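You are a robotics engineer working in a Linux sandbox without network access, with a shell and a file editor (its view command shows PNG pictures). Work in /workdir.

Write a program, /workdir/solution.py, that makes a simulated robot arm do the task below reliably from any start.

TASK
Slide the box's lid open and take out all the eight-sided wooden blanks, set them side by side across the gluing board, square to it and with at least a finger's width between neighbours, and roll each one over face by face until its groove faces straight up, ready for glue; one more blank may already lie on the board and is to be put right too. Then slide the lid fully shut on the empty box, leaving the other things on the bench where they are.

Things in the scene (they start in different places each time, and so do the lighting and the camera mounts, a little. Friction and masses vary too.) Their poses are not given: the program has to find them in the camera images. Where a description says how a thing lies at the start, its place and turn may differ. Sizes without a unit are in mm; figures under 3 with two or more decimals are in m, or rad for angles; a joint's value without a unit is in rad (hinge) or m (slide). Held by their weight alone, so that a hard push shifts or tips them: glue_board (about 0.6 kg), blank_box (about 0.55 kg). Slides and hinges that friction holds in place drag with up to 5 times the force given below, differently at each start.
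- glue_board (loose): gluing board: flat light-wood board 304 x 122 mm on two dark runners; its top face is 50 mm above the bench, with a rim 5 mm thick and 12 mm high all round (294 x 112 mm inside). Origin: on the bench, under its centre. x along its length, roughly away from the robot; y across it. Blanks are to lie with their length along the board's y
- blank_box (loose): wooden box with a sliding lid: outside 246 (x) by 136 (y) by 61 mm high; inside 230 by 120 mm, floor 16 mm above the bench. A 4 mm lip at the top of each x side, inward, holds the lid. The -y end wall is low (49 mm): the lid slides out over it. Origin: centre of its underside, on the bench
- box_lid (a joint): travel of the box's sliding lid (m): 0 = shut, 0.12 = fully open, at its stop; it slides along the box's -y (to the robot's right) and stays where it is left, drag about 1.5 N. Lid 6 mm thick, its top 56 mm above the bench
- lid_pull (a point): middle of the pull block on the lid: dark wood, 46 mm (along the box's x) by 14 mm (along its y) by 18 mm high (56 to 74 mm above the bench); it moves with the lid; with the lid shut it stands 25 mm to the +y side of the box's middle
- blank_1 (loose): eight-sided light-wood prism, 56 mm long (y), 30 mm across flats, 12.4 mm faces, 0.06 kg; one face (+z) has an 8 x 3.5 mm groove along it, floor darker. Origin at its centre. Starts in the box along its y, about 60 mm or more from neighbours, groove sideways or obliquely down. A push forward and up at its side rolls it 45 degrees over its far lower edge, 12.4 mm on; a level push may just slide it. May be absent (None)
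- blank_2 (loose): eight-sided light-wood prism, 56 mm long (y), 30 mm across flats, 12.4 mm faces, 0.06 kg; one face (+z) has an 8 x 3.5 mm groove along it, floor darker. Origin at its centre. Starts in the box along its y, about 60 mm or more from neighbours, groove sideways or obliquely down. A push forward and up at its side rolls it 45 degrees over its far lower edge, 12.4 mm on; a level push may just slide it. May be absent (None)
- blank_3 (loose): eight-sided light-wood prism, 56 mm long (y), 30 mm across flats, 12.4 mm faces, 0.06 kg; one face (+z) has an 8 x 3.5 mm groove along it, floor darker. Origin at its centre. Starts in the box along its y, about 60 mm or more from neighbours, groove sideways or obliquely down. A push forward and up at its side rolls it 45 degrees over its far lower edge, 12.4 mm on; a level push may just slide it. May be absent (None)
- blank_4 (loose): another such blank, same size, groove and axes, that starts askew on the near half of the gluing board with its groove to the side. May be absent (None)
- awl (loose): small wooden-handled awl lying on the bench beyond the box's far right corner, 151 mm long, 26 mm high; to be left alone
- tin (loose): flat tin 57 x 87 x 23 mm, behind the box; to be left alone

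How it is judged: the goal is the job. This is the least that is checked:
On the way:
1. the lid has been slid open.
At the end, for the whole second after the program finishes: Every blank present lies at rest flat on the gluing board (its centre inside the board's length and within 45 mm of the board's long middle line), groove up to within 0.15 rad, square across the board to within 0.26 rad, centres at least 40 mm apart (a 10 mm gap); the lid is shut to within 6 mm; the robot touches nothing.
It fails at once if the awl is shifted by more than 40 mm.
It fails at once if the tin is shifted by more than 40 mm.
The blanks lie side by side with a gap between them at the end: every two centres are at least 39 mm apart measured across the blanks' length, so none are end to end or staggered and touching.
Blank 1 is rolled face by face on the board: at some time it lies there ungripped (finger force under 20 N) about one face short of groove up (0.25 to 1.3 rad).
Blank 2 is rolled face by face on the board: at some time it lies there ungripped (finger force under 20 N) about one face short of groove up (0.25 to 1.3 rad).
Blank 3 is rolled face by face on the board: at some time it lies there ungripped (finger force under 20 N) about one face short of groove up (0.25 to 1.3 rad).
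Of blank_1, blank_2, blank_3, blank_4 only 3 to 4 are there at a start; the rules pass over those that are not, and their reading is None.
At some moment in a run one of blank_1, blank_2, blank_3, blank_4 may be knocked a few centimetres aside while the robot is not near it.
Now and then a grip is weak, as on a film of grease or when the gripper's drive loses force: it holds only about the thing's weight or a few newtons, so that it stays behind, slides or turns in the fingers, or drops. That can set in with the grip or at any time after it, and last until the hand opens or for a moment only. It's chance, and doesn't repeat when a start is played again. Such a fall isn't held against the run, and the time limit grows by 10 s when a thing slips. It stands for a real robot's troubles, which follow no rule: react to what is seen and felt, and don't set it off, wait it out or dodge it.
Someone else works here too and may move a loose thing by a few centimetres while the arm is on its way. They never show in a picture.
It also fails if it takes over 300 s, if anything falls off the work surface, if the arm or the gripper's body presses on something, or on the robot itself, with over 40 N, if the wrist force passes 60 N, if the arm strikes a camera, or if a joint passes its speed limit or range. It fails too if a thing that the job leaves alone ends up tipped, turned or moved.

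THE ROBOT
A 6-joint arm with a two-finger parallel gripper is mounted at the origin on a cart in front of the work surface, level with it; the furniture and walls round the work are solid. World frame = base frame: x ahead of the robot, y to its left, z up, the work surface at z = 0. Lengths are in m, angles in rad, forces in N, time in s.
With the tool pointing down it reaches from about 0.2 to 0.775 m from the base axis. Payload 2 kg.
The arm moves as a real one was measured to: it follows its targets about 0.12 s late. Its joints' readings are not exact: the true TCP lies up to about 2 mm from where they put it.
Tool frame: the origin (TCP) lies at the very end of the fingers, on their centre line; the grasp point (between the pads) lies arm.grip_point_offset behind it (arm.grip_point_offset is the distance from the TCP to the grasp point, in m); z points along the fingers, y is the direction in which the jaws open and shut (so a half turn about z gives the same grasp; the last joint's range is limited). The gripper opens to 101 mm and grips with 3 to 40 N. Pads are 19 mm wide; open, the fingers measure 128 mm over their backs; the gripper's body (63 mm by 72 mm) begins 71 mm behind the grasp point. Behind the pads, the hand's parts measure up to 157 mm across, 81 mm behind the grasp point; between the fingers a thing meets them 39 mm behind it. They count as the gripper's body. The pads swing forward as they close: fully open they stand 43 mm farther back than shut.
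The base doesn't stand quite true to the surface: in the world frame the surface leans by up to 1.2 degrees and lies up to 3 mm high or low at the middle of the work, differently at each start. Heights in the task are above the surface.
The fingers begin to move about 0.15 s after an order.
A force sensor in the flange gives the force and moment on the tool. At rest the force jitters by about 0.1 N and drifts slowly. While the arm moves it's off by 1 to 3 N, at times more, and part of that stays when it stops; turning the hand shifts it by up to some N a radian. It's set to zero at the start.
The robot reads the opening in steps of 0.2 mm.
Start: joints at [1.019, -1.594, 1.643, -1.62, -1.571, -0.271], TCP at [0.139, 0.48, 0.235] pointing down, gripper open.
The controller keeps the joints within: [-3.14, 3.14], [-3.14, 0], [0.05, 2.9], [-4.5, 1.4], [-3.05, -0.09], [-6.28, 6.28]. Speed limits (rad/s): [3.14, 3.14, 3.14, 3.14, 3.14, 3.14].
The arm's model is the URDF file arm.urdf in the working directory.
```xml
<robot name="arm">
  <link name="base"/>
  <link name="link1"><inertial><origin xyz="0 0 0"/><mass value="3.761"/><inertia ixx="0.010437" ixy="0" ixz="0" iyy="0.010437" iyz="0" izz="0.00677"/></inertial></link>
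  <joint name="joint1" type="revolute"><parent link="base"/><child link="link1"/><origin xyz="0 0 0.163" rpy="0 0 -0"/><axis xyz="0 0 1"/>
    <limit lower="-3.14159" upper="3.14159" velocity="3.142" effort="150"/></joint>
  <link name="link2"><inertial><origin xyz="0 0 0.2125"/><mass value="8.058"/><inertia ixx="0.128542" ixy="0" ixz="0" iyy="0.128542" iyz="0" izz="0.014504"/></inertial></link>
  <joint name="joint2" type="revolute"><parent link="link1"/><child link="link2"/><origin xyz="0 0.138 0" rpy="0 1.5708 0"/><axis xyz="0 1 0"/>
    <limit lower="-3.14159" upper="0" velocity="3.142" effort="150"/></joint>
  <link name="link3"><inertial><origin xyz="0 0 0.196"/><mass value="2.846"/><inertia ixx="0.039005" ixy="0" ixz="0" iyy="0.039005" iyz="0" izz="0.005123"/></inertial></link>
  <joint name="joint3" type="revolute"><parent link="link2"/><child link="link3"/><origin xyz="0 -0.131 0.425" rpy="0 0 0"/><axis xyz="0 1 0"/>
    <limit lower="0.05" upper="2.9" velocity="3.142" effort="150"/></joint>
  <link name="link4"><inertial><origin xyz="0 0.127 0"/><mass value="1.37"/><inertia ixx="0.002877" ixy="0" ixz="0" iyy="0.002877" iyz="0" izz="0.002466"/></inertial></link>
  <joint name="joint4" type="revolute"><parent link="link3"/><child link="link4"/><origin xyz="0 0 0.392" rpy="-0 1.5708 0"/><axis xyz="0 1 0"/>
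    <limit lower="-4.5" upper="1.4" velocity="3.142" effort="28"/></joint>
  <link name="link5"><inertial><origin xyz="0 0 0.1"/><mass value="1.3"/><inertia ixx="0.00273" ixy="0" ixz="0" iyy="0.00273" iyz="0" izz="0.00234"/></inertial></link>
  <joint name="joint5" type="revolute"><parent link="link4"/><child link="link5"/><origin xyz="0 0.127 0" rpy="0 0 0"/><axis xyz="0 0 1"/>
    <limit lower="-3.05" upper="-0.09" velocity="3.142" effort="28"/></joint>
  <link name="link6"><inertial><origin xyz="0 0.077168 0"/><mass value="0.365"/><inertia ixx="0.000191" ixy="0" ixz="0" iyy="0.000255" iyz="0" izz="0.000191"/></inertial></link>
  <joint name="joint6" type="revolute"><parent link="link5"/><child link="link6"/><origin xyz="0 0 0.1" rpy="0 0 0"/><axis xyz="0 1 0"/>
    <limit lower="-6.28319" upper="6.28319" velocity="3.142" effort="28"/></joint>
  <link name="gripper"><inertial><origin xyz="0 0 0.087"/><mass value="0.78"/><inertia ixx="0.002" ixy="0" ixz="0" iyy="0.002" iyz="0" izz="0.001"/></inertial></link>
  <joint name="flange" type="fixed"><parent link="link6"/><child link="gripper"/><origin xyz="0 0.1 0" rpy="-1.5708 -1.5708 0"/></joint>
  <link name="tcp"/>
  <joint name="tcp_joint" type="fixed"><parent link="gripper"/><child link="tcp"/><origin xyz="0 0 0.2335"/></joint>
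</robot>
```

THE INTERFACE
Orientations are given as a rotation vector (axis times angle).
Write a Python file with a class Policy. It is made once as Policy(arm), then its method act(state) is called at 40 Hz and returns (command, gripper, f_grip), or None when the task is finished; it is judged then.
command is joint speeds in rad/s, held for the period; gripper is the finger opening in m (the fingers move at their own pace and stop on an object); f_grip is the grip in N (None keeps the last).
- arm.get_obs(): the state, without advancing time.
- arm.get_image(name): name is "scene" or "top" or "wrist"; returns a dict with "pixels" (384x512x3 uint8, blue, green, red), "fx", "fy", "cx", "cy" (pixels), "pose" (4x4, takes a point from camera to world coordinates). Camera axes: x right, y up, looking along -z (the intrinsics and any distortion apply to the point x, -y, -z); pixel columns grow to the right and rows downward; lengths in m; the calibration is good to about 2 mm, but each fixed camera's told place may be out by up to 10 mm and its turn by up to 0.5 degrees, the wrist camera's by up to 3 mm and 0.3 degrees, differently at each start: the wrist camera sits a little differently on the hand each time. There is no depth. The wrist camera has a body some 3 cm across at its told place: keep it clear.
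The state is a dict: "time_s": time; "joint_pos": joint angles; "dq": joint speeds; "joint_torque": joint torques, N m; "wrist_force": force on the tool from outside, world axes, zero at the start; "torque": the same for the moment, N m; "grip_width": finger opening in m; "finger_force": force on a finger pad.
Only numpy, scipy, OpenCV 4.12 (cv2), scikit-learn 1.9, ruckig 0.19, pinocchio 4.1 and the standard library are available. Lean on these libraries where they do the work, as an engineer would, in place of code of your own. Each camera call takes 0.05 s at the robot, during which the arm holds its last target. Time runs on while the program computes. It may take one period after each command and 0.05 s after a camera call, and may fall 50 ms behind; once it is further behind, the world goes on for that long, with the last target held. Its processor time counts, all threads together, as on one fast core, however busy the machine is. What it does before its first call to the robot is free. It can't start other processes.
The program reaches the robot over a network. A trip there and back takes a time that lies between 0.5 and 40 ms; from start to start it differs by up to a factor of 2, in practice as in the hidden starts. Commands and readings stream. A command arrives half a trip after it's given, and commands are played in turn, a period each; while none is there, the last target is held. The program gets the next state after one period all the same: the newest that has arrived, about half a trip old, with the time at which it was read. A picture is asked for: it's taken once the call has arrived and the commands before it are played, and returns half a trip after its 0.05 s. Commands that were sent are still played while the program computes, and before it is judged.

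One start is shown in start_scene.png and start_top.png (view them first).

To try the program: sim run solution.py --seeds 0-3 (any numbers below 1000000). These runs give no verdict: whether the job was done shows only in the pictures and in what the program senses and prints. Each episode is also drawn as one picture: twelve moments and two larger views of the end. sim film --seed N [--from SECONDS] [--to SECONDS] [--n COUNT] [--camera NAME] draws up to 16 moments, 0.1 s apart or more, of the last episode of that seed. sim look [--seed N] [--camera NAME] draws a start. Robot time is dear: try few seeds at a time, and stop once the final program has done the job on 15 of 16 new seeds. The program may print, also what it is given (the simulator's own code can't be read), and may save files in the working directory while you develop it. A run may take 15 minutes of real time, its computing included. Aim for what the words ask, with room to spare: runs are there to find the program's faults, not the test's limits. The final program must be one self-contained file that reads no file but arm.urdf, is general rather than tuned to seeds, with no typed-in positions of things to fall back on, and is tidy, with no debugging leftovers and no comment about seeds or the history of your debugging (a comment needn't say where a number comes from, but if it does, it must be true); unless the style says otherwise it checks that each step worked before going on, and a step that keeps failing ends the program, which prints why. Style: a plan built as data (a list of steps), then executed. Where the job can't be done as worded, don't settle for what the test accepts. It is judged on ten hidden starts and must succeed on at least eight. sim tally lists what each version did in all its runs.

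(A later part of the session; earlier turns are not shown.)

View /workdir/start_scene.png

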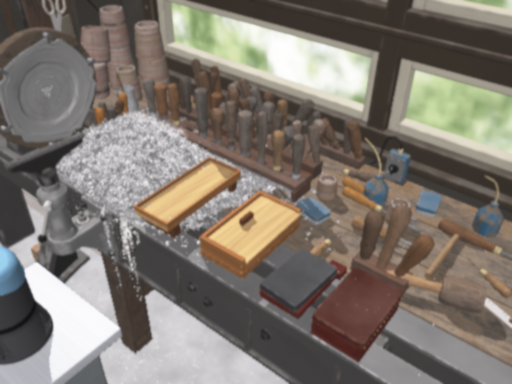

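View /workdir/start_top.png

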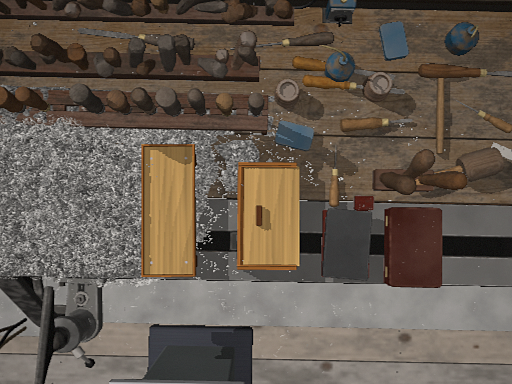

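```bash
cd /workdir; python3 -c "
import pickle,numpy as np
np.set_printoptions(precision=4,suppress=True,linewidth=200)
L=np.array(pickle.load(open('data/p2_17388351.pkl','rb'))['log'])
m=np.abs(np.diff(L[:,10]))>1e-5
m=np.convolve(m,np.ones(9),'same')>0
print(L[:-1][m][::4][:,[0,10,11]][-75:].T)"
cat > solution.py <<'E'
"""Empty the box of blanks onto the gluing board, roll each groove up, and shut the lid.

The job is a list of steps (see Policy.opening_plan and Policy.remaining_plan) that
Policy.execute works through. Every step checks its own result; after a failed step the
robot takes stock again and builds a new list from what it sees.

Poses of things are (x, y, yaw) in the frame of the bench surface. Poses of the hand are
(x, y, z, yaw, pitch): at zero pitch it points down, with the camera on the side yaw points to.
A blank's groove is given as the number of rolls towards its +x that bring it up (0 to 7).
"""
from collections import Counter, namedtuple
from functools import cached_property
from pathlib import Path

import cv2
import numpy as np
import pinocchio as pin
import ruckig
from scipy.spatial.transform import Rotation

PERIOD = 0.025
QUARTER = np.pi / 2

# Sizes of the things.
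BLANK_LENGTH, FLATS = 0.056, 0.030
FACE = FLATS * np.tan(np.pi / 8)
GROOVE_WIDTH, GROOVE_DEPTH = 0.008, 0.0035
BOARD_SIZE, BOARD_INSIDE = np.array([0.304, 0.122]), np.array([0.294, 0.112])
BOARD_FLOOR, BOARD_RIM = 0.050, 0.062
BOX_SIZE, BOX_INSIDE = np.array([0.246, 0.136]), np.array([0.230, 0.120])
BOX_FLOOR, BOX_RIM, BOX_LIP = 0.016, 0.061, 0.004
LID_TOP, LID_STROKE = 0.056, 0.120
PULL_SIZE, PULL_TOP, PULL_SHUT_Y = np.array([0.046, 0.014]), 0.074, 0.025

# Sizes of the hand. The fingers flare outward some way above their tips.
FINGER_THICKNESS, PAD_WIDTH, FULL_OPENING = 0.0135, 0.019, 0.100
FLARE_HEIGHT, FLARE_THICKNESS = 0.038, 0.026
FINGER_LINK, FINGER_SHUT_ANGLE = 0.055, 0.058

# Where the blanks are to end up along the board, far end first, and how exactly.
SLOTS = (0.106, 0.046, -0.014, -0.074)
SLOT_TOLERANCE = np.array([0.007, 0.014, 0.12])

# Handling.
FAST, GENTLE, FEELING = 0.40, 0.020, 0.011
CONTACT_FORCE = 4.0
GRIP_FORCE, PULL_GRIP_FORCE = 30.0, 40.0
CARRY_HEIGHT = BOARD_FLOOR + FLATS + 0.010
STRADDLE = 0.042
ROLL_START_HEIGHT, ROLL_STROKE, ROLL_ADVANCE = 0.006, 0.018, 0.0135
ROOM_BESIDE = STRADDLE / 2 + FINGER_THICKNESS + 0.001
ROOM_AHEAD = ROOM_BESIDE + 0.015
LID_SPEED, LID_PRESS, LID_TIPPING_MOMENT = 0.040, 34.0, 0.7
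LID_OPEN_ENOUGH, LID_SHUT_ENOUGH = 0.105, 0.003

# Least match scores at which a thing counts as seen.
OUTLINE_SEEN, PULL_SEEN, BLANK_SEEN, GROOVE_SEEN = 0.6, 0.5, 0.58, 0.15

MAX_FAILURES, MAX_RUNS = 4, 14

Step = namedtuple("Step", "name action args", defaults=[()])
Blank = namedtuple("Blank", "pose floor groove_up")
Block = namedtuple("Block", "pose size top")
Grasp = namedtuple("Grasp", "turn width opening shift height")


class StepFailed(Exception):
    """A step did not have the effect it was meant to have."""


def require(condition, complaint):
    if not condition:
        raise StepFailed(complaint)


# ---------------------------------------------------------------- geometry

def rot(axis, angle):
    return Rotation.from_euler(axis, angle).as_matrix()


def placed(points, pose):
    """Points given in the frame of a thing at `pose`, in the bench frame."""
    return np.asarray(points) @ rot("z", pose[2]).T + [pose[0], pose[1], 0.0]


def compose(pose, x=0.0, y=0.0, yaw=0.0):
    return np.r_[placed([x, y, 0.0], pose)[:2], pose[2] + yaw]


def relative(pose, frame):
    """`pose` as seen from `frame`; half turns are dropped, as every thing here allows."""
    offset = (pose[:2] - frame[:2]) @ rot("z", frame[2])[:2, :2]
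    return np.r_[offset, (pose[2] - frame[2] + QUARTER) % np.pi - QUARTER]


def hand_at(pose, z, turn=0.0):
    return np.array([pose[0], pose[1], z, pose[2] + turn, 0.0])


def hand_rotation(yaw, pitch):
    return rot("z", yaw) @ rot("y", pitch) @ np.diag([1.0, -1.0, -1.0])


def tip_setback(opening):
    """How far the fingertips stand behind the TCP at this opening."""
    sine = np.sin(FINGER_SHUT_ANGLE) + opening / 2 / FINGER_LINK
    return FINGER_LINK * (np.cos(FINGER_SHUT_ANGLE) - np.sqrt(1 - sine ** 2))


def blank_block(blank):
    return Block(blank.pose, (FLATS, BLANK_LENGTH), blank.floor + FLATS)


def walls(pose, outside, inside, top):
    middle, thickness = (outside + inside) / 4, (outside - inside) / 2
    return ([Block(compose(pose, x=s * middle[0]), (thickness[0], outside[1]), top) for s in (-1, 1)]
            + [Block(compose(pose, y=s * middle[1]), (outside[0], thickness[1]), top) for s in (-1, 1)])


def clearance(points, blocks):
    """Least level distance from the points to the blocks that reach up to them."""
    least = np.inf
    for block in blocks:
        low = points[points[:, 2] < block.top, :2]
        if len(low):
            beyond = np.abs((low - block.pose[:2]) @ rot("z", block.pose[2])[:2, :2]) - np.divide(block.size, 2)
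            distance = np.linalg.norm(beyond.clip(min=0), axis=1) + beyond.max(axis=1).clip(max=0)
            least = min(least, distance.min())
    return least


def finger_points(hand, opening):
    """Points that cover both fingers, for the fingertips at the height hand[2]."""
    layers = [(depth, 0.0) for depth in np.linspace(0, FINGER_THICKNESS, 4)] + [(FLARE_THICKNESS, FLARE_HEIGHT)]
    points = [(x, side * (opening / 2 + depth), hand[2] + rise)
              for x in np.linspace(-PAD_WIDTH / 2, PAD_WIDTH / 2, 5) for depth, rise in layers for side in (-1, 1)]
    return placed(points, hand[[0, 1, 3]])


# Ways to take a blank, best first: across its flats, then by its ends.
GRASPS = [Grasp(turn, width, width + slack, shift, height)
          for slack in (0.012, 0.007)
          for turn, width, shifts in ((QUARTER, FLATS, (0, 0.009, -0.009, 0.017, -0.017)), (0.0, BLANK_LENGTH, (0,)))
          for shift in shifts for height in (0.006, 0.014)]


def choose_grasp(blank, blocks):
    """The best grasp that leaves the fingers room, or the one with most room; and that room."""
    rooms = []
    for grasp in GRASPS:
        hand = hand_at(compose(blank.pose, y=grasp.shift), blank.floor + grasp.height, grasp.turn)
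        rooms.append(min(clearance(finger_points(hand, grasp.opening), blocks), 0.002))
    return GRASPS[int(np.argmax(rooms))], max(rooms)


# ---------------------------------------------------------------- vision

class View:
    """One picture, with the camera's pose in the bench frame."""

    def __init__(self, image, pose):
        self.pixels = image["pixels"].astype(np.float32)
        self.origin = pose[:3, 3]
        intrinsics = np.array([[image["fx"], 0, image["cx"]], [0, image["fy"], image["cy"]], [0, 0, 1]])
        self.matrix = intrinsics @ np.diag([1, -1, -1]) @ pose[:3, :3].T

    def project(self, points):
        rays = (points - self.origin) @ self.matrix.T
        return rays[..., :2] / rays[..., 2:]

    def sample(self, field, points, shifts=np.zeros((1, 3))):
        """Values of an image-sized field at the points, one row for each shift of them."""
        rays = ((points - self.origin) @ self.matrix.T).astype(np.float32)
        moves = (shifts @ self.matrix.T).astype(np.float32)
        u, v, w = (moves[:, None, i] + rays[None, :, i] for i in range(3))
        return cv2.remap(field, u / w, v / w, cv2.INTER_LINEAR)

    def edge_match(self, field, points, tangents, shifts):
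        """From +1 where an edge runs along the tangent to -1 where one crosses it."""
        centred = points + shifts.mean(axis=0)
        along = self.project(centred + 1e-3 * tangents) - self.project(centred)
        double_angle = 2 * np.arctan2(along[:, 1], along[:, 0]).astype(np.float32)
        found = self.sample(field, points, shifts)
        return -found[..., 0] * np.cos(double_angle) - found[..., 1] * np.sin(double_angle)

    @cached_property
    def log_colour(self):
        return np.log(self.pixels + 10)

    @cached_property
    def warmth(self):
        """High on new wood, low on the bench and the shavings."""
        return self.pixels[..., 2] - self.pixels[..., 0]

    @cached_property
    def redness(self):
        """Higher on dark wood than on light wood, in shadow or not."""
        return np.log((self.pixels[..., 2] + 1) / (self.pixels[..., 1] + 1))

    @cached_property
    def edges(self):
        """Edge direction as a double-angle vector; of unit length for all but the faintest edges."""
        smooth = cv2.GaussianBlur(self.log_colour, (0, 0), 0.7)
        gx, gy = (cv2.Sobel(smooth, -1, dx, 1 - dx, scale=1 / 8) for dx in (1, 0))
        xx, yy, xy = (gx * gx).mean(axis=2), (gy * gy).mean(axis=2), (gx * gy).mean(axis=2)
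        return np.dstack([xx - yy, 2 * xy]) / (xx + yy + 0.008 ** 2)[..., None]


def line_points(segments):
    """Evenly spread points, and their tangents, on segments given as (start, end, count)."""
    points, tangents = [], []
    for start, end, count in segments:
        run = np.subtract(end, start)
        points += [start + run * (i + 0.5) / count for i in range(count)]
        tangents += [run / np.linalg.norm(run)] * count
    return np.array(points), np.array(tangents)


def scan(score, pose, span, step):
    """For each place on a grid round `pose`, the pose with the best yaw and its score."""
    xs, ys, turns = (np.arange(-round(a / b), round(a / b) + 1) * b for a, b in zip(span, step))
    shifts = placed(np.stack(np.meshgrid(xs, ys, [0.0]), axis=-1).reshape(-1, 3), pose)
    scores = np.array([score(rot("z", pose[2] + turn), shifts) for turn in turns])
    return np.c_[shifts[:, :2], pose[2] + turns[scores.argmax(axis=0)]], scores.max(axis=0)


def best_pose(score, pose, span, step):
    poses, scores = scan(score, pose, span, step)
    return poses[scores.argmax()], scores.max()


def outline(size, z, sides=(0, 1, 2, 3)):
    """Points and outward normals on a level rectangle; side 0 is the one at -y."""
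    corners = [np.r_[size * sign / 2, z] for sign in ((-1, -1), (1, -1), (1, 1), (-1, 1), (-1, -1))]
    points, tangents = line_points([(corners[i], corners[i + 1], 12 if i % 2 else 20) for i in sides])
    return points, np.cross(tangents, [0, 0, 1])


BOARD_OUTLINE = outline(BOARD_SIZE, BOARD_RIM)
BOX_OUTLINE = outline(BOX_SIZE, BOX_RIM)
BOX_FIXED_OUTLINE = outline(BOX_SIZE, BOX_RIM, sides=(1, 2, 3))
PULL_OUTLINE = outline(PULL_SIZE, PULL_TOP)


def outline_score(view, field, model, reach, full_contrast):
    """Scores how much higher a field is just inside an outline than just outside it."""
    points, normals = model

    def score(rotation, shifts):
        inside, outside = (view.sample(field, (points + side * reach * normals) @ rotation.T, shifts)
                           for side in (-1, 1))
        return np.clip((inside - outside) / full_contrast, -1, 1).mean(axis=1)
    return score


def find_tray(view, model, pose, span):
    """Pose of the board or the box near `pose`, and how well it matches."""
    def score(reach, full_contrast):
        return outline_score(view, view.warmth, model, reach, full_contrast)
    pose, match = best_pose(score(0.005, 60), pose, span, (0.005, 0.005, 0.04))
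    pose, _ = best_pose(score(0.0025, 120), pose, (0.006, 0.006, 0.04), (0.001, 0.001, 0.01))
    pose, _ = best_pose(score(0.0012, 120), pose, (0.002, 0.002, 0.012), (0.0005, 0.0005, 0.003))
    return pose, match


def find_pull(view, pose, span):
    step = (0.0005, 0.0005, 1.0)
    pose, match = best_pose(outline_score(view, view.redness, PULL_OUTLINE, 0.004, 0.15), pose, (*span, 0), step)
    pose, _ = best_pose(outline_score(view, view.redness, PULL_OUTLINE, 0.001, 0.4), pose, (0.004, 0.004, 0), step)
    return pose, match


def on_face(face, across, y, depth=0.0):
    """A point on the blank's face that is `face` rolls short of the top, or `depth` under it."""
    return rot("y", -face * np.pi / 4) @ [across, y, FLATS / 2 - depth] + [0, 0, FLATS / 2]


def blank_model():
    """Edges of the three upper faces, with lines on the sloping ones where there is none."""
    half, end = FACE / 2, BLANK_LENGTH / 2
    long = [(on_face(face, side, -end), on_face(face, side, end), 8) for face in (-1, 1) for side in (-half, half)]
    short = [(on_face(face, -half, y), on_face(face, half, y), 3) for face in (-1, 0, 1) for y in (-end, end)]
    plain = [(on_face(face, 0, -end), on_face(face, 0, end), 4) for face in (-1, 0, 1)]
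    return line_points(long + short + plain)


BLANK_MODEL = blank_model()


def blank_score(view, floor, blur=0.0):
    field = cv2.GaussianBlur(view.edges, (0, 0), blur) if blur else view.edges
    points, tangents = BLANK_MODEL

    def score(rotation, shifts):
        match = view.edge_match(field, (points + [0, 0, floor]) @ rotation.T, tangents @ rotation.T, shifts)
        long, short, plain = np.split(match, (32, 50), axis=1)
        return 0.65 * long.mean(axis=1) + 0.35 * short.mean(axis=1) - 0.3 * plain.clip(min=0).mean(axis=1)
    return score


def is_light_wood(view, pose, floor):
    points = placed(BLANK_MODEL[0][50:] + [0, 0, floor], pose)
    return np.median(view.sample(view.redness, points)) < 0.25 and np.median(view.sample(view.warmth, points)) > 15


def find_blanks(view, floor, pose, span, possible=lambda pose: True):
    """The blanks that lie on `floor` within `span` of `pose`, best match first."""
    poses, scores = scan(blank_score(view, floor, blur=1.0), pose, span, (0.002, 0.002, 0.07))
    matches = []
    for _ in range(12):
        if scores.max() < BLANK_SEEN / 2:
            break
        peak = poses[scores.argmax()]
        scores[np.linalg.norm(poses[:, :2] - peak[:2], axis=1) < 0.010] = -1
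        matches.append(best_pose(blank_score(view, floor), peak, (0.003, 0.004, 0.07), (0.0005, 0.0005, 0.0175)))
    blanks = []
    for found, match in sorted(matches, key=lambda pair: -pair[1]):
        found = relative(found, np.zeros(3))
        axis = placed([(0, y, floor) for y in (-0.02, 0, 0.02)], found)
        if (match > BLANK_SEEN and possible(found) and is_light_wood(view, found, floor)
                and clearance(axis, map(blank_block, blanks)) > 0.010):
            blanks.append(Blank(found, floor, face_relief(view, found, floor, 0) > GROOVE_SEEN))
    return blanks


def lies_within(frame, inside):
    """A test of whether a blank's pose fits between the walls of the board or the box."""
    def possible(pose):
        return np.all(np.abs(relative(pose, frame)[:2]) + blank_reach(pose, frame) < inside / 2 + 0.004)
    return possible


def blank_reach(pose, frame):
    """How far a blank reaches from its centre along the frame's x and y."""
    return np.abs(rot("z", pose[2] - frame[2])[:2, :2]) @ [FLATS / 2, BLANK_LENGTH / 2]


def face_relief(view, pose, floor, face):
    """How much the brightness varies across one of the upper faces; a plain face is even."""
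    across, along = np.linspace(-0.0045, 0.0045, 13), np.linspace(-0.022, 0.022, 12)
    points = placed([on_face(face, a, y) + [0, 0, floor] for y in along for a in across], pose)
    rows = view.sample(view.log_colour, points).mean(axis=2).reshape(len(along), len(across))
    return np.median(np.ptp(rows, axis=1))


def notch_model():
    """For each face: its edge on the blank's end, the rim of a notch there, and the notch's area."""
    half, y = GROOVE_WIDTH / 2, BLANK_LENGTH / 2
    plain, rim, area = [], [], []
    for face in range(8):
        corners = [on_face(face, a, y, depth) for a, depth in
                   ((-half, 0), (-half, GROOVE_DEPTH), (half, GROOVE_DEPTH), (half, 0))]
        plain.append((corners[0], corners[3], 6))
        rim += [(corners[0], corners[1], 1), (corners[1], corners[2], 4), (corners[2], corners[3], 1)]
        area += [on_face(face, a, y, depth) for a in np.linspace(-0.003, 0.003, 5) for depth in (0.0012, 0.0024)]
    return line_points(plain), line_points(rim), np.array(area)


NOTCH_MODEL = notch_model()


def groove_evidence(view, blank):
    """For each of the eight faces, how much this view speaks for the groove being in it.

    The upper faces show the groove itself; the others show it as a notch in the blank's end.
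    """
    near_end = np.sign((view.origin[:2] - blank.pose[:2]) @ rot("z", blank.pose[2])[:2, 1])
    rotation = rot("z", blank.pose[2]) @ np.diag([1, near_end, 1])
    nudges = np.stack(np.meshgrid(np.linspace(-1e-3, 1e-3, 9), np.linspace(-2e-3, 2e-3, 17), [0.0]), axis=-1)
    shifts = placed(nudges.reshape(-1, 3), blank.pose) + [0, 0, blank.floor]
    plain, rim = (view.edge_match(view.edges, points @ rotation.T, tangents @ rotation.T, shifts)
                  .reshape(len(shifts), 8, -1).mean(axis=2) for points, tangents in NOTCH_MODEL[:2])
    fit = plain.sum(axis=1).argmax()
    colours = view.sample(view.log_colour, NOTCH_MODEL[2] @ rotation.T, shifts[[fit]]).reshape(8, -1, 3)
    odd = np.linalg.norm(colours - np.median(colours, axis=(0, 1)), axis=2).clip(max=0.2).mean(axis=1) / 0.2
    evidence = odd + (rim[fit] - plain[fit]) / 2
    evidence -= np.median(evidence)
    for face in (-1, 0, 1):
        evidence[face] = 2.0 if face_relief(view, blank.pose, blank.floor, face) > GROOVE_SEEN else -2.0
    return evidence


# ---------------------------------------------------------------- the robot

class Robot:
    """Moves, grips and looks. Its generators yield once for each control period."""

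    def __init__(self, arm):
        self.arm = arm
        urdf = Path(__file__).with_name("arm.urdf")
        self.model = pin.buildModelFromUrdf(str(urdf) if urdf.exists() else "arm.urdf")
        self.data = self.model.createData()
        self.tcp = self.model.getFrameId("tcp")
        self.bench = pin.SE3.Identity()
        self.camera_offset = 0.0
        self.opening, self.grip_force = FULL_OPENING, GRIP_FORCE
        self.state = self.joints = self.hand = self.mount = None

    def start(self):
        self.joints = self.state["joint_pos"].copy()
        tool = self.tool_pose(self.joints)
        self.hand = np.r_[tool.translation, np.arctan2(tool.rotation[1, 0], tool.rotation[0, 0]), 0.0]
        self.mount = tool.inverse().homogeneous @ self.arm.get_image("wrist")["pose"]

    def tool_pose(self, joints):
        pin.framesForwardKinematics(self.model, self.data, joints)
        return self.data.oMf[self.tcp].copy()

    def tip_position(self):
        """Where the joint readings put the TCP, in the bench frame."""
        return self.bench.actInv(self.tool_pose(self.state["joint_pos"]).translation)

    def set_bench(self, bench):
        self.hand[:3] = bench.actInv(self.bench.act(self.hand[:3].copy()))
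        self.bench = bench

    def aim(self, hand):
        """Make `hand` the target for this period."""
        goal = self.bench * pin.SE3(hand_rotation(*hand[3:]), hand[:3].copy())
        joints = self.joints
        for _ in range(3):
            error = pin.log6(self.tool_pose(joints).actInv(goal)).vector
            jacobian = pin.computeFrameJacobian(self.model, self.data, joints, self.tcp)
            joints = joints + np.linalg.solve(jacobian.T @ jacobian + 1e-6 * np.eye(6), jacobian.T @ error)
        step = joints - self.joints
        excess = np.max(np.abs(step) / (0.9 * self.model.velocityLimit * PERIOD))
        self.joints, self.hand = self.joints + step / max(excess, 1.0), hand.copy()

    def wait(self, seconds):
        for _ in range(round(seconds / PERIOD)):
            self.aim(self.hand)
            yield

    def path(self, goal, speed):
        """Hand poses, a period apart, on the straight way to `goal`."""
        motion = ruckig.InputParameter(5)
        motion.current_position, motion.target_position = self.hand.tolist(), goal.tolist()
        motion.max_velocity = [speed] * 3 + [2.0, 1.0]
        motion.max_acceleration = [1.2] * 3 + [6.0, 4.0]
        motion.max_jerk = [12.0] * 3 + [50.0, 40.0]
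        motion.synchronization = ruckig.Synchronization.Phase
        trajectory = ruckig.Trajectory(5)
        ruckig.Ruckig(5).calculate(motion, trajectory)
        times = np.arange(PERIOD, trajectory.duration, PERIOD)
        return [np.array(trajectory.at_time(t)[0]) for t in times] + [goal]

    def move(self, goal, speed=FAST):
        for hand in self.path(goal, speed):
            self.aim(hand)
            yield

    def move_to_height(self, z, speed=FAST):
        yield from self.move(np.r_[self.hand[:2], z, self.hand[3:]], speed)

    def rise_to(self, z):
        if self.hand[2] < z:
            yield from self.move_to_height(z)

    def steady_force(self):
        """Let the arm settle and return the force it then feels."""
        yield from self.wait(0.15)
        forces = []
        for _ in self.wait(0.1):
            yield
            forces.append(self.state["wrist_force"])
        return np.mean(forces, axis=0)

    def descend(self, z, speed=GENTLE):
        """Go down to `z`, or until something is felt; return the height of that contact, or None."""
        rest = yield from self.steady_force()
        goal = np.r_[self.hand[:2], z, self.hand[3:]]
        for hand in self.path(goal, speed) + [goal] * 6:
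            self.aim(hand)
            yield
            if self.state["wrist_force"][2] - rest[2] > CONTACT_FORCE:
                contact = self.tip_position()[2]
                self.aim(np.r_[hand[:2], contact + 0.0004, hand[3:]])
                yield from self.wait(0.15)
                return contact
        return None

    def open_to(self, opening):
        self.opening = opening
        for _ in self.wait(2.0):
            if abs(self.state["grip_width"] - opening) < 0.001:
                break
            yield

    def grip(self, width, force):
        """Close on a thing of this width; say whether it is firmly held."""
        self.opening, self.grip_force = 0.0, force
        for _ in self.wait(2.0):
            yield
            if self.state["finger_force"] > 0.6 * force or self.state["grip_width"] < width - 0.006:
                break
        return self.holds(width) and self.state["finger_force"] > 0.3 * force

    def holds(self, width):
        return abs(self.state["grip_width"] - width) < 0.004

    def camera_at(self, target, distance, yaw, tilt):
        """The hand pose from which the wrist camera looks at `target`, `tilt` off the vertical."""
        pitch = tilt - np.arcsin(self.mount[0, 2])
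        camera = target + distance * rot("z", yaw) @ [np.sin(tilt), 0, np.cos(tilt)]
        return np.r_[camera - hand_rotation(yaw, pitch) @ self.mount[:3, 3], yaw, pitch]

    def look(self, camera="wrist"):
        yield from self.wait(0.25)
        image = self.arm.get_image(camera)
        pose = self.bench.inverse().homogeneous @ image["pose"]
        if camera == "wrist":
            pose[:3, 3] += self.camera_offset * hand_rotation(*self.hand[3:])[:, 1]
        return View(image, pose)


# ---------------------------------------------------------------- the job

class Policy:
    def __init__(self, arm):
        self.robot = Robot(arm)
        self.board = self.box = self.lid_travel = None
        self.on_board, self.in_box, self.astray = [], [], []
        self.box_emptied = False
        self.blank_count = 0
        self.in_work = None
        self.program = self.execute()

    def act(self, state):
        robot = self.robot
        robot.state = state
        if robot.joints is None:
            robot.start()
        previous = robot.joints
        try:
            next(self.program)
        except StopIteration:
            return None
        return (robot.joints - previous) / PERIOD, robot.opening, robot.grip_force

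    # ---- the plan

    def opening_plan(self):
        return [Step("find the board and the box", self.find_from_above),
                Step("feel the height of the bench", self.feel_bench),
                Step("open the lid", self.slide_lid, (True,)),
                Step("take stock", self.take_stock)]

    def remaining_plan(self):
        """The steps that the last stocktaking shows to be left; none when the job is done."""
        if not self.box_emptied and self.lid_travel < LID_OPEN_ENOUGH:
            steps = [Step("open the lid", self.slide_lid, (True,))]
        elif self.open_slots():
            steps = [Step("set a blank on the board", self.set_blank),
                     Step("roll it groove up", self.roll_blank)] * len(self.open_slots())
        elif self.lid_travel > LID_SHUT_ENOUGH:
            steps = [Step("shut the lid", self.slide_lid, (False,))]
        else:
            return []
        return steps + [Step("take stock", self.take_stock)]

    def execute(self):
        plan, runs, failures = self.opening_plan(), Counter(), Counter()
        while plan:
            step = plan.pop(0)
            runs[step.name] += 1
            if runs[step.name] > MAX_RUNS:
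                print(f"Giving up: '{step.name}' has run {MAX_RUNS} times and the job is not done.")
                return
            try:
                yield from step.action(*step.args)
                failures[step.name] = 0
            except StepFailed as failure:
                failures[step.name] += 1
                print(f"{self.robot.state['time_s']:.0f} s: '{step.name}' failed: {failure}.")
                yield from self.robot.rise_to(CARRY_HEIGHT)
                if failures[step.name] == MAX_FAILURES:
                    print(f"Giving up: '{step.name}' keeps failing.")
                    return
                plan = [Step("take stock", self.take_stock)] if runs["take stock"] else [step] + plan
            plan = plan or self.remaining_plan()
        print(f"Done: {self.blank_count} blanks lie groove up on the board and the lid is shut.")

    # ---- what is known of the scene

    def fills(self, blank, slot):
        error = relative(blank.pose, compose(self.board, x=slot))
        return blank.groove_up and np.all(np.abs(error) < SLOT_TOLERANCE)

    def open_slots(self):
        return [slot for slot in SLOTS[:self.blank_count] if not any(self.fills(b, slot) for b in self.on_board)]

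    def obstacles(self, but=None):
        lid = Block(compose(self.box, y=-self.lid_travel), BOX_INSIDE, LID_TOP)
        return (walls(self.board, BOARD_SIZE, BOARD_INSIDE, BOARD_RIM)
                + walls(self.box, BOX_SIZE, BOX_INSIDE - [2 * BOX_LIP, 0], BOX_RIM) + [lid]
                + [blank_block(b) for b in self.on_board + self.in_box + self.astray if b is not but])

    def lane(self, x, but=None):
        """The free stretch of the board's length round `x`, as (near end, far end)."""
        near, far = -BOARD_INSIDE[0] / 2, BOARD_INSIDE[0] / 2
        for other in self.on_board:
            centre, reach = relative(other.pose, self.board)[0], blank_reach(other.pose, self.board)[0]
            if other is not but and centre < x:
                near = max(near, centre + reach)
            elif other is not but:
                far = min(far, centre - reach)
        return near, far

    # ---- looking

    def survey(self, pose, model, name):
        """Look straight into the board or the box, following it if it has moved."""
        robot = self.robot
        yield from robot.rise_to(CARRY_HEIGHT)
        robot.opening = FULL_OPENING
        for _ in range(3):
            target = placed([0, -0.025, BOARD_FLOOR], pose)
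            yield from robot.move(robot.camera_at(target, 0.31, pose[2] + QUARTER, 0.2))
            yield from robot.open_to(FULL_OPENING)
            view = yield from robot.look()
            found, match = find_tray(view, model, pose, (0.06, 0.06, 0.28))
            if match > OUTLINE_SEEN and np.linalg.norm(found[:2] - pose[:2]) < 0.02:
                return view, found
            if match > OUTLINE_SEEN / 2:
                pose = found
        raise StepFailed(f"the {name} is not to be seen")

    def survey_board(self):
        view, self.board = yield from self.survey(self.board, BOARD_OUTLINE, "board")
        self.on_board = find_blanks(view, BOARD_FLOOR, self.board, (0.136, 0.046, QUARTER),
                                    lies_within(self.board, BOARD_SIZE))

    def survey_box(self):
        view, self.box = yield from self.survey(self.box, BOX_FIXED_OUTLINE, "box")
        half_way = compose(self.box, y=PULL_SHUT_Y - LID_STROKE / 2)
        pull, match = find_pull(view, half_way, (0.003, LID_STROKE / 2 + 0.006))
        require(match > PULL_SEEN, "the lid's pull is not to be seen")
        self.lid_travel = PULL_SHUT_Y - relative(pull, self.box)[1]
        if self.lid_travel > LID_OPEN_ENOUGH:
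            self.in_box = find_blanks(view, BOX_FLOOR, self.box, (0.102, 0.046, QUARTER),
                                      lies_within(self.box, BOX_INSIDE))
            self.box_emptied = not self.in_box

    def survey_bench(self):
        """Look for dropped blanks between the board and the box."""
        robot = self.robot
        between = (compose(self.board, y=-BOARD_SIZE[1] / 2) + compose(self.box, y=BOX_SIZE[1] / 2)) / 2
        covered = [Block(self.board, BOARD_SIZE, BOARD_RIM), Block(self.box, BOX_SIZE, BOX_RIM)]
        yield from robot.move(robot.camera_at(placed([0, 0, 0], between), 0.38, between[2] + QUARTER, 0.0))
        view = yield from robot.look()
        self.astray = find_blanks(view, 0.0, between, (0.20, 0.07, QUARTER),
                                  lambda pose: clearance(placed([[0, 0, 0]], pose), covered) > 0)

    def hover(self, blank, hand, span):
        """Bring the open fingers just above a blank and find it afresh from there."""
        yield from self.robot.move(hand)
        yield from self.robot.open_to(self.robot.opening)
        view = yield from self.robot.look()
        found = find_blanks(view, blank.floor, blank.pose, span)
        require(found, "the blank is not where it should be")
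        blank = found[0]._replace(pose=compose(blank.pose, *relative(found[0].pose, blank.pose)))
        return blank, groove_evidence(view, blank)

    def read_groove(self, blank):
        """Look at a blank's end, where the groove shows as a notch."""
        robot = self.robot
        target = placed([0, 0.015, blank.floor + FLATS / 2], blank.pose)
        yield from robot.move(robot.camera_at(target, 0.225 if blank.floor else 0.25, blank.pose[2] + QUARTER, 0.5))
        view = yield from robot.look()
        found = find_blanks(view, blank.floor, blank.pose, (0.006, 0.008, 0.07))
        if not found:
            return np.zeros(8)
        return groove_evidence(view, blank._replace(pose=compose(blank.pose, *relative(found[0].pose, blank.pose))))

    # ---- the steps

    def find_from_above(self):
        view = yield from self.robot.look("top")
        line_of_sight = np.linalg.solve(view.matrix, [view.pixels.shape[1] / 2, view.pixels.shape[0] / 2, 1])
        centre = np.r_[(view.origin - line_of_sight * view.origin[2] / line_of_sight[2])[:2], 0.0]
        self.board, board_match = find_tray(view, BOARD_OUTLINE, centre, (0.2, 0.35, 0.5))
        self.box, box_match = find_tray(view, BOX_OUTLINE, centre, (0.2, 0.35, 0.5))
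        require(min(board_match, box_match) > OUTLINE_SEEN / 2, "the top camera does not show them")

    def touch(self, spot, level):
        """Feel a level face with the shut fingers; return the world point on the bench below."""
        robot = self.robot
        robot.opening = 0.0
        yield from robot.move(hand_at(spot, CARRY_HEIGHT, QUARTER))
        yield from robot.open_to(0.0)
        yield from robot.move_to_height(level + 0.014)
        contact = yield from robot.descend(level - 0.012, FEELING)
        yield from robot.rise_to(CARRY_HEIGHT)
        require(contact is not None and contact < level + 0.011, "the fingers did not meet the face they expected")
        return robot.bench.act(np.r_[spot[:2], contact - level])

    def feel_bench(self):
        """Fix the bench frame by touching both ends of the board, and the lid."""
        yield from self.survey_board()
        blanks = [blank_block(blank) for blank in self.on_board]
        points = []
        for end in (-1, 1):
            spots = [compose(self.board, end * x, y) for x in (0.11, 0.08, 0.04, 0.0) for y in (0, 0.028, -0.028)]
            spot = max(spots, key=lambda pose: min(clearance(placed([[0, 0, 0]], pose), blanks), 0.032))
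            points.append((yield from self.touch(spot, BOARD_FLOOR)))
        yield from self.survey_box()
        points.append((yield from self.touch(compose(self.box, x=0.06, y=-0.02), LID_TOP)))
        points = np.array(points)
        slope_x, slope_y, height = np.linalg.solve(np.c_[points[:, :2], np.ones(3)], points[:, 2])
        require(np.hypot(slope_x, slope_y) < 0.04, "the heights felt do not fit a nearly level bench")
        self.robot.set_bench(pin.SE3(pin.exp3(np.array([slope_y, -slope_x, 0.0])), np.array([0.0, 0.0, height])))

    def take_stock(self):
        yield from self.survey_box()
        yield from self.survey_board()
        seen = len(self.in_box) + len(self.on_board)
        self.blank_count = min(max(self.blank_count, seen), len(SLOTS))
        self.astray = []
        if seen < self.blank_count:
            yield from self.survey_bench()
            require(self.astray or self.in_box, "a blank is missing")

    def slide_lid(self, opening_it):
        robot = self.robot
        yield from self.survey_box()
        robot.opening = PULL_SIZE[1] + 0.022
        pull = compose(self.box, y=PULL_SHUT_Y - self.lid_travel)
        yield from robot.move(hand_at(pull, PULL_TOP + 0.012))
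        yield from robot.open_to(robot.opening)
        view = yield from robot.look()
        require(find_pull(view, pull, (0.008, 0.006))[1] > PULL_SEEN, "the pull is not where it was")
        yield from robot.move_to_height(PULL_TOP)
        require((yield from robot.descend(LID_TOP + 0.002)) is None, "the fingers met something above the lid")
        try:
            rest = yield from robot.steady_force()
            require((yield from robot.grip(PULL_SIZE[1], PULL_GRIP_FORCE)), "the pull is not held")
            yield from self.press_and_slide(LID_STROKE - 0.002 if opening_it else -0.003, rest)
        except StepFailed:
            yield from robot.open_to(PULL_SIZE[1] + 0.016)
            raise
        yield from robot.open_to(PULL_SIZE[1] + 0.016)
        yield from self.survey_box()
        require(self.lid_travel > LID_OPEN_ENOUGH if opening_it else self.lid_travel < LID_SHUT_ENOUGH,
                f"the lid stands {1000 * self.lid_travel:.0f} mm open")

    def press_and_slide(self, goal, rest):
        """Slide the held lid to the travel `goal`, bearing down so that the box stays put."""
        robot = self.robot
        hand, travel, outward = robot.hand.copy(), self.lid_travel, -rot("z", self.box[2])[:, 1]
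        start_height, deadline = hand[2], robot.state["time_s"] + 8.0
        while travel != goal and robot.state["time_s"] < deadline:
            force = robot.state["wrist_force"] - rest
            overhang = max(travel - PULL_SHUT_Y - BOX_SIZE[1] / 2, 1e-3)
            press = min(LID_PRESS, LID_TIPPING_MOMENT / overhang)
            sink = np.clip(0.00025 * (press - force[2]), -0.006, 0.006) * PERIOD
            hand[2] = max(hand[2] - sink, start_height - 0.008)
            if force[2] > 0.75 * press:
                advance = np.clip(goal - travel, -LID_SPEED * PERIOD, LID_SPEED * PERIOD)
                travel = goal if advance == goal - travel else travel + advance
                hand[:3] += advance * outward
            if abs(force @ outward) > 22.0:
                break
            robot.aim(hand)
            yield
        yield from robot.wait(0.2)
        yield from robot.move_to_height(max(start_height - 0.0005, hand[2]), GENTLE)

    def choose_work(self, candidates):
        """The blank to fetch, the grasp for it and its slot: far slots first, where there is room."""
        choices = []
        for blank in candidates:
            grasp, finger_room = choose_grasp(blank, self.obstacles(but=blank))
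            for slot in self.open_slots():
                near, far = self.lane(slot, but=blank)
                slot_room = min(slot - near, far - slot) - ROOM_BESIDE
                nearness = -np.linalg.norm(blank.pose[:2] - compose(self.board, x=slot)[:2])
                choices.append(((min(finger_room, slot_room, 0.0), slot, nearness), blank, grasp, slot))
        return max(choices, key=lambda choice: choice[0])[1:]

    def set_blank(self):
        """Lay the next blank where rolling it away from the robot will bring it to its slot."""
        robot = self.robot
        self.in_work = None
        yield from self.survey_board()
        if not self.open_slots():
            return
        finished = [b for b in self.on_board if any(self.fills(b, slot) for slot in SLOTS[:self.blank_count])]
        candidates = [b for b in self.on_board if not any(b is done for done in finished)] or self.astray
        if not candidates:
            yield from self.survey_box()
            candidates = self.in_box
        require(candidates, "no blank is left to fetch")
        blank, grasp, slot = self.choose_work(candidates)
        near, far = self.lane(slot, but=blank)
        self.on_board, self.astray = [b for b in self.on_board if b is not blank], []

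        evidence = yield from self.read_groove(blank)
        blank, closer_evidence = yield from self.pick(blank, grasp)
        evidence += closer_evidence
        turned = evidence.argmax() > 4
        if turned:
            evidence = evidence[-np.arange(8)]
        rolls = evidence.argmax()
        lowest, highest = near + ROOM_BESIDE + 0.002, far - (ROOM_AHEAD if rolls else ROOM_BESIDE)
        x = np.clip(slot - rolls * ROLL_ADVANCE, lowest, highest) if lowest < highest else (lowest + highest) / 2

        if not (yield from self.put(compose(self.board, x=x, yaw=-np.pi * turned), BOARD_FLOOR, grasp)):
            yield from self.put(blank.pose, blank.floor, grasp, wherever=True)
            raise StepFailed("the place on the board is not clear")
        laid = Blank(compose(self.board, x=x), BOARD_FLOOR, False)
        turn = np.copysign(QUARTER, robot.hand[3] - self.board[2])
        seen, closer_evidence = yield from self.hover_on_board(laid, turn)
        error = relative(seen.pose, laid.pose)[0]
        if grasp.width == FLATS and abs(error) < 0.005:
            # The jaws centred the blank, so any sideways error is the camera's.
            robot.camera_offset -= 0.7 * error * np.sign(turn)
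            seen = seen._replace(pose=compose(seen.pose, x=-0.7 * error))
        self.in_work = seen, turn, evidence + closer_evidence

    def pick(self, blank, grasp):
        robot = self.robot
        robot.opening = grasp.opening
        above = max(blank.floor + FLATS, BOX_RIM) + 0.010 - tip_setback(grasp.opening)
        hand = hand_at(compose(blank.pose, y=grasp.shift), max(above, PULL_TOP), grasp.turn)
        blank, evidence = yield from self.hover(blank, hand, (0.006, 0.008, 0.07))
        spot = compose(blank.pose, y=grasp.shift)
        yield from robot.move(hand_at(spot, above, grasp.turn))
        contact = yield from robot.descend(blank.floor + grasp.height - tip_setback(grasp.width))
        require(contact is None, "the fingers met something on the way down")
        if not (yield from robot.grip(grasp.width, GRIP_FORCE)):
            yield from robot.open_to(grasp.opening)
            raise StepFailed("the blank is not firmly held")
        yield from robot.move_to_height(CARRY_HEIGHT + grasp.height - tip_setback(grasp.width), 0.15)
        require(robot.holds(grasp.width), "the blank slipped from the fingers")
        return blank, evidence

    def put(self, pose, floor, grasp, wherever=False):
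        """Carry the held blank to `pose` and let go, if it comes to rest on `floor` (or `wherever`)."""
        robot = self.robot
        above = hand_at(compose(pose, y=grasp.shift), robot.hand[2], grasp.turn)
        if abs(above[3] - robot.hand[3]) > QUARTER:
            yield from robot.move(np.r_[above[:3], robot.hand[3:]])
        yield from robot.move(above)
        require(robot.holds(grasp.width), "the blank was dropped on the way")
        resting = floor + grasp.height - tip_setback(grasp.width)
        contact = yield from robot.descend(resting - 0.005)
        if not wherever and (contact is None or contact > resting + 0.008) and robot.holds(grasp.width):
            yield from robot.move(above)
            return False
        yield from robot.open_to(grasp.opening)
        return True

    def hover_on_board(self, blank, turn):
        robot = self.robot
        height = BOARD_FLOOR + FLATS + 0.006 - tip_setback(STRADDLE)
        yield from robot.rise_to(height)
        robot.opening = STRADDLE
        hand = hand_at(np.r_[blank.pose[:2], self.board[2]], height, turn)
        return (yield from self.hover(blank, hand, (0.016, 0.012, 0.21)))

    def roll_blank(self):
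        """Roll the blank last set down, a face at a time, until its groove is up.

        It stops early if the blank must first be turned round or given more room; the
        blank is then fetched again.
        """
        if self.in_work is None:
            return
        robot = self.robot
        blank, turn, evidence = self.in_work
        for _ in range(6):
            x, _, skew = relative(blank.pose, self.board)
            far = self.lane(x)[1]
            cramped = far < BOARD_INSIDE[0] / 2 and far - x < ROOM_AHEAD - 0.004 or x > SLOTS[0]
            if blank.groove_up or evidence.argmax() > 4 or cramped or abs(skew) > 0.2:
                return
            # One pad starts beside the blank and pushes forward and up at 45 degrees.
            start = compose(np.r_[blank.pose[:2], self.board[2]], x=0.002)
            low = BOARD_FLOOR + ROLL_START_HEIGHT - tip_setback(STRADDLE)
            yield from robot.move(hand_at(start, robot.hand[2] - 0.003, turn))
            require((yield from robot.descend(low)) is None, "the fingers met something beside the blank")
            yield from robot.move(hand_at(compose(start, x=ROLL_STROKE), low + ROLL_STROKE, turn), GENTLE)
            before = blank.pose
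            expected = blank._replace(pose=compose(before, x=ROLL_ADVANCE))
            blank, seen = yield from self.hover_on_board(expected, turn)
            faces = round(relative(blank.pose, before)[0] / ROLL_ADVANCE)
            evidence = 0.6 * np.roll(evidence, -faces) + seen
        require(blank.groove_up, "the blank does not roll")
E
cat > dev/hook.py <<'E'

# ======== dev hook
import pickle as _pk, time as _tm
np.set_printoptions(precision=4,suppress=True,linewidth=200)
_P=Policy; _D=dict(views=[],log=[],ev=[],blanks=[]); _pol=[None]
def _t(): return _pol[0].robot.state['time_s']
_vi=View.__init__
def _vinit(s,image,pose):
    _vi(s,image,pose); s.idx=len(_D['views']); _D['views'].append((image,pose.copy(),_t()))
View.__init__=_vinit
_ge=groove_evidence
def groove_evidence(view,blank):
    e=_ge(view,blank); _D['ev'].append((view.idx,tuple(blank),e.copy(),_pol[0].cur))
    print(f'   {_t():.1f} v{view.idx} ev k={e.argmax()}',np.round(e,1),'up' if blank.groove_up else '', np.round(relative(blank.pose,_pol[0].board if blank.floor>.03 else _pol[0].box)*1000)); return e
_fb=find_blanks
def find_blanks(view,floor,pose,span,*a):
    r=_fb(view,floor,pose,span,*a); _D['blanks'].append((view.idx,floor,pose.copy(),span,[tuple(b) for b in r]))
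    if span[0]>.05: print(f'   {_t():.1f} v{view.idx} floor {floor}',[(np.round(relative(b.pose,pose)*1000).astype(int).tolist(),bool(b.groove_up)) for b in r])
    return r
class Policy(_P):
    def __init__(s,arm):
        super().__init__(arm); _pol[0]=s; s.tag=str(_tm.time_ns()//10**6%10**8); s.cur=0; s.n=0
    def set_blank(s):
        s.cur+=1; print(f'{_t():.1f} set_blank {s.cur} camoff {s.robot.camera_offset*1000:.1f}'); yield from super().set_blank()
    def slide_lid(s,o):
        b=s.box.copy(); t=s.lid_travel; yield from super().slide_lid(o); print(f'{_t():.1f} lid {t*1000:.1f} -> {s.lid_travel*1000:.1f}; box moved',np.round(relative(s.box,b)*1000,1))
    def act(s,st):
        try: r=super().act(st)
        except Exception:
            s.save(); raise
        R=s.robot; _D['log'].append(np.r_[st['time_s'],R.hand,R.tip_position(),st['wrist_force'],st['grip_width'],st['finger_force']])
        if r is None or (st['time_s']>296 and not s.n): s.n=1; s.save()
        return r
    def save(s):
        _pk.dump(_D,open(f'/workdir/data/r_{s.tag}.pkl','wb')); print('saved',s.tag, s.robot.bench.translation, pin.log3(s.robot.bench.rotation))
E
cat > dev/go.sh <<'E'
cd /workdir; cat solution.py dev/hook.py > devrun.py; sim run devrun.py --seeds $1
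E
bash dev/go.sh 2
```

```text
[[12.775  12.875  12.975  13.075  13.175  15.475  15.575  15.675  15.775  15.875  17.2833 17.3833 17.4833 17.5833 17.6833 17.7833 17.8833 17.9833 21.0833 21.1833 21.2833 21.3833 26.2083 26.3083
  26.4083 26.5083 26.6083 27.2583 27.3583 27.4583 27.5583 27.6583 27.7583 27.8583 27.9583 33.1167 33.2167 33.3167 33.4167 33.5167 33.6167 33.7167 36.5667 36.6667 36.7667 36.8667 36.9667 37.4167
  37.5167 40.7667 40.8667 40.9667 41.0667 42.1917 42.2917 42.3917 42.4917 42.5917 42.6917 42.7917 42.8917 46.375  46.475  46.575  46.675  46.775  46.875  46.975  59.9833 60.0833 60.1833 60.2833
  60.3833 60.4833 60.5833]
 [ 0.044   0.044   0.0554  0.068   0.07    0.07    0.075   0.087   0.0962  0.1     0.1     0.1     0.0932  0.0828  0.0692  0.053   0.0378  0.036   0.036   0.031   0.0184  0.0118  0.0118  0.0142
   0.0264  0.0388  0.04    0.04    0.045   0.0578  0.0704  0.083   0.0932  0.0998  0.1     0.1     0.0952  0.0856  0.0728  0.0574  0.0442  0.044   0.044   0.0358  0.029   0.029   0.0296  0.0296
   0.0286  0.0286  0.0286  0.04    0.044   0.044   0.046   0.0586  0.0712  0.0836  0.0938  0.0998  0.1     0.1     0.0952  0.0856  0.073   0.0574  0.0442  0.044   0.044   0.0522  0.0648  0.0776
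   0.0892  0.0976  0.1   ]
 [ 0.      0.      0.5165  0.5963  0.7196  0.      0.      0.      0.      0.      0.      0.      0.      0.      0.      0.      0.      0.      0.      0.      1.4455 34.9701 35.9319  1.4699
   0.      0.      0.      0.      0.      0.      0.      0.      0.      0.      0.      0.      0.      0.      0.      0.      0.      0.      0.      0.     22.9709 23.0243  8.3656  7.5513
  29.1573 31.7456 31.624   0.      0.      0.      0.      0.      0.      0.      0.      0.      0.      0.      0.      0.      0.      0.      0.      0.      0.      0.      0.      0.
   0.      0.      0.    ]]
seed 2: ran (178.14 s, 4.19 s of it while the program computed)
  peaks (forces smoothed over 0.04 s; joint_speed as a share of its limit): {'wrist_N': 36.11, 'joint_speed': 0.75}; upsets: ['blank_4 knocked at 72.9 s']
  printed:
       2.8 v1 floor 0.05 [([-74, 11, -175], False)]
       25.6 v5 floor 0.016 [([61, -2, 70], False), ([-59, 2, -35], False), ([1, -2, 0], False)]
    25.6 lid 5.0 -> 115.5; box moved [ 0.5 -3.5  0. ]
       26.2 v6 floor 0.016 [([61, -2, 70], False), ([-59, 2, -18], False), ([1, -2, -18], False)]
       27.5 v7 floor 0.05 [([-73, 12, -175], False)]
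    27.5 set_blank 1 camoff 0.0
       28.0 v8 floor 0.05 [([-73, 12, -192], False)]
       29.1 v9 ev k=2 [-2.  -2.   1.5 -0.  -0.1  0.  -0.1 -2. ]  [ -75.   12. -175.]
       30.0 v10 ev k=2 [-2.  -2.   1.6 -0.1 -0.   0.  -0.3 -2. ]  [ -75.   11. -175.]
       37.5 v11 ev k=2 [-2.  -2.   0.8 -0.1  0.   0.1 -0.1 -2. ]  [79.  0.  0.]
       41.5 v12 ev k=1 [-2.   2.  -0.3  0.4  0.4  0.2 -0.5 -2. ]  [93.  0.  0.]
       45.5 v13 ev k=0 [ 2.  -2.  -0.2  0.2  0.3  0.  -0.1 -2. ] up [107.   1.   0.]
    45.5 set_blank 2 camoff 0.0
       46.7 v14 floor 0.05 [([107, 0, 0], True)]
       48.1 v15 floor 0.016 [([61, -2, 70], False), ([1, -2, -18], False), ([-59, 2, -18], False)]
       49.3 v16 ev k=3 [-2.  -2.   0.   0.9 -0.1  0.1 -0.1 -2. ]  [61. -2. 87.]
       50.2 v17 ev k=3 [-2.  -2.   0.1  0.8 -0.1 -0.2 -0.1 -2. ]  [61. -2. 70.]
       58.7 v18 ev k=3 [-2.  -2.  -0.1  1.3 -0.3  0.  -0.2 -2. ]  [6. 0. 0.]
       62.7 v19 ev k=2 [-2.  -2.   1.2  0.3  0.1 -0.  -0.4 -2. ]  [19. -0.  0.]
       66.7 v20 ev k=1 [-2.   2.  -0.4  0.2  0.3  0.1 -0.4 -2. ]  [32. -0.  0.]
       70.6 v21 ev k=0 [ 2.  -2.  -0.3  0.2  0.2 -0.  -0.  -2. ] up [47. -0.  0.]
    70.6 set_blank 3 camoff 0.0
       71.9 v22 floor 0.05 [([47, 1, -17], True), ([107, 1, 0], True)]
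       73.4 v23 floor 0.016 [([1, -2, -18], False), ([-59, 2, -18], False)]
       74.6 v24 ev k=6 [-2.  -2.  -0.   0.2  0.1  0.   1.2 -2. ]  [  0.  -2. -18.]
       75.5 v25 ev k=6 [-2.  -2.  -0.1  0.  -0.   0.2  1.  -2. ]  [ 1. -2.  0.]
       86.3 v26 ev k=2 [-2.  -2.   0.6  0.1 -0.1 -0.1 -0.4 -2. ]  [-41.  -0. -17.]
       90.3 v27 ev k=1 [-2.   2.   0.1  0.3 -0.1 -0.4 -0.3 -2. ]  [-27.  -0.   0.]
       94.2 v28 ev k=0 [ 2.  -2.  -0.2  0.2  0.   0.1 -0.4 -2. ] up [-12.  -0.   0.]
    94.2 set_blank 4 camoff 0.0
       96.9 v29 floor 0.05 [([76, 28, 0], True), ([47, 0, 0], True), ([-13, -7, -17], True)]
       98.0 v30 ev k=0 [ 2.  -2.  -0.2  0.8  0.   0.6 -0.3 -2. ] up [76. 28.  0.]
       98.9 v31 ev k=0 [ 2.  -2.   0.1  0.2 -0.6 -0.  -0.1 -2. ] up [76. 28. 18.]
       105.9 v32 ev k=0 [ 2.  -2.   0.   0.3 -0.1 -0.  -0.  -2. ] up [106.   0.   0.]
       107.4 v33 floor 0.016 [([-59, 2, -18], False)]
       108.8 v34 floor 0.05 [([47, 1, 18], True), ([106, 0, 0], True), ([-13, -7, -17], True)]
    108.8 set_blank 5 camoff 0.3
       109.2 v35 floor 0.05 [([47, 1, 18], True), ([106, 0, 0], True), ([-13, -7, -17], True)]
       110.6 v36 floor 0.016 [([-59, 2, -35], False)]
       111.7 v37 ev k=5 [-2.  -2.   0.2  0.2  0.   1.2 -0.1 -2. ]  [-60.   1. -18.]
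       112.6 v38 ev k=5 [-2.  -2.   0.2  0.  -0.   0.7 -0.3 -2. ]  [-60.   1. -18.]
       123.4 v39 ev k=3 [-2.  -2.  -0.5  0.5 -0.2 -0.2 -0.2 -2. ]  [-110.   -1.  -17.]
       127.3 v40 ev k=2 [-2.  -2.   0.9  0.1  0.1  0.3 -0.4 -2. ]  [-96.  -0.   0.]
       131.3 v41 ev k=1 [-2.   2.  -0.  -0.   0.   0.2 -0.3 -2. ]  [-82.  -1.   0.]
       135.3 v42 ev k=0 [ 2.  -2.  -0.3  0.1  0.3  0.3 -0.6 -2. ] up [-67.  -0.   0.]
       138.0 v43 floor 0.016 []
       139.3 v44 floor 0.05 [([47, 1, 18], True), ([-67, -6, 0], True), ([106, 0, 0], True), ([-13, -7, -17], True)]
       140.6 v45 floor 0.016 []
    150.8 lid 115.5 -> 3.0; box moved [1.  1.5 3. ]
       152.4 v49 floor 0.05 [([47, 1, 18], True), ([-67, -7, -17], True), ([106, 0, 0], True), ([-12, -6, -17], True)]
    152.4 set_blank 6 camoff -0.0
       152.8 v50 floor 0.05 [([47, 1, 18], True), ([-67, -6, 0], True), ([106, 0, 0], True), ([-13, -7, -17], True)]
       155.4 v52 floor 0.05 [([47, 1, 18], True), ([-67, -7, -17], True), ([106, 0, 0], True), ([-12, -6, 18], True)]
    155.4 set_blank 7 camoff -0.0
       155.8 v53 floor 0.05 [([47, 1, 18], True), ([-67, -6, 0], True), ([106, 0, 0], True), ([-13, -7, -17], True)]
       158.4 v55 floor 0.05 [([47, 1, 18], True), ([-67, -7, -17], True), ([106, 0, 0], True), ([-13, -7, -17], True)]
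    158.4 set_blank 8 camoff -0.0
       158.8 v56 floor 0.05 [([47, 1, 18], True), ([-67, -6, 0], True), ([106, 0, 0], True), ([-13, -7, -17], True)]
       161.3 v58 floor 0.05 [([47, 1, 18], True), ([-67, -7, -17], True), ([106, 0, 0], True), ([-13, -7, -17], True)]
    161.3 set_blank 9 camoff -0.0
       161.7 v59 floor 0.05 [([47, 1, 18], True), ([-67, -6, 0], True), ([106, 0, 0], True), ([-13, -7, -17], True)]
       164.3 v61 floor 0.05 [([47, 1, 18], True), ([-67, -7, -17], True), ([106, 0, 0], True), ([-13, -7, -17], True)]
    164.3 set_blank 10 camoff -0.0
       164.8 v62 floor 0.05 [([47, 1, 18], True), ([-67, -7, -17], True), ([106, 0, 0], True), ([-12, -6, -17], True)]
       166.0 v63 ev k=0 [ 2.  -2.  -0.2 -0.   0.4  0.5 -0.1 -2. ] up [-68.  -7.   0.]
       166.9 v64 ev k=0 [ 2.  -2.  -0.2  0.3  0.1  0.1 -0.2 -2. ] up [-68.  -7.   0.]
       173.8 v65 ev k=0 [ 2.  -2.  -0.4  0.4  0.3  0.3 -0.3 -2. ] up [-74.  -1.   0.]
       176.6 v67 floor 0.05 [([47, 1, 18], True), ([-73, 1, -17], True), ([106, 0, 0], True), ([-12, -6, -17], True)]
    Done: 4 blanks lie groove up on the board and the lid is shut.
    saved 17918611 [ 0.      0.     -0.0009] [ 0.0138 -0.0058  0.    ]
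seed 2 drawn, picture: /workdir/pics/film_8_2.png
1 run
```

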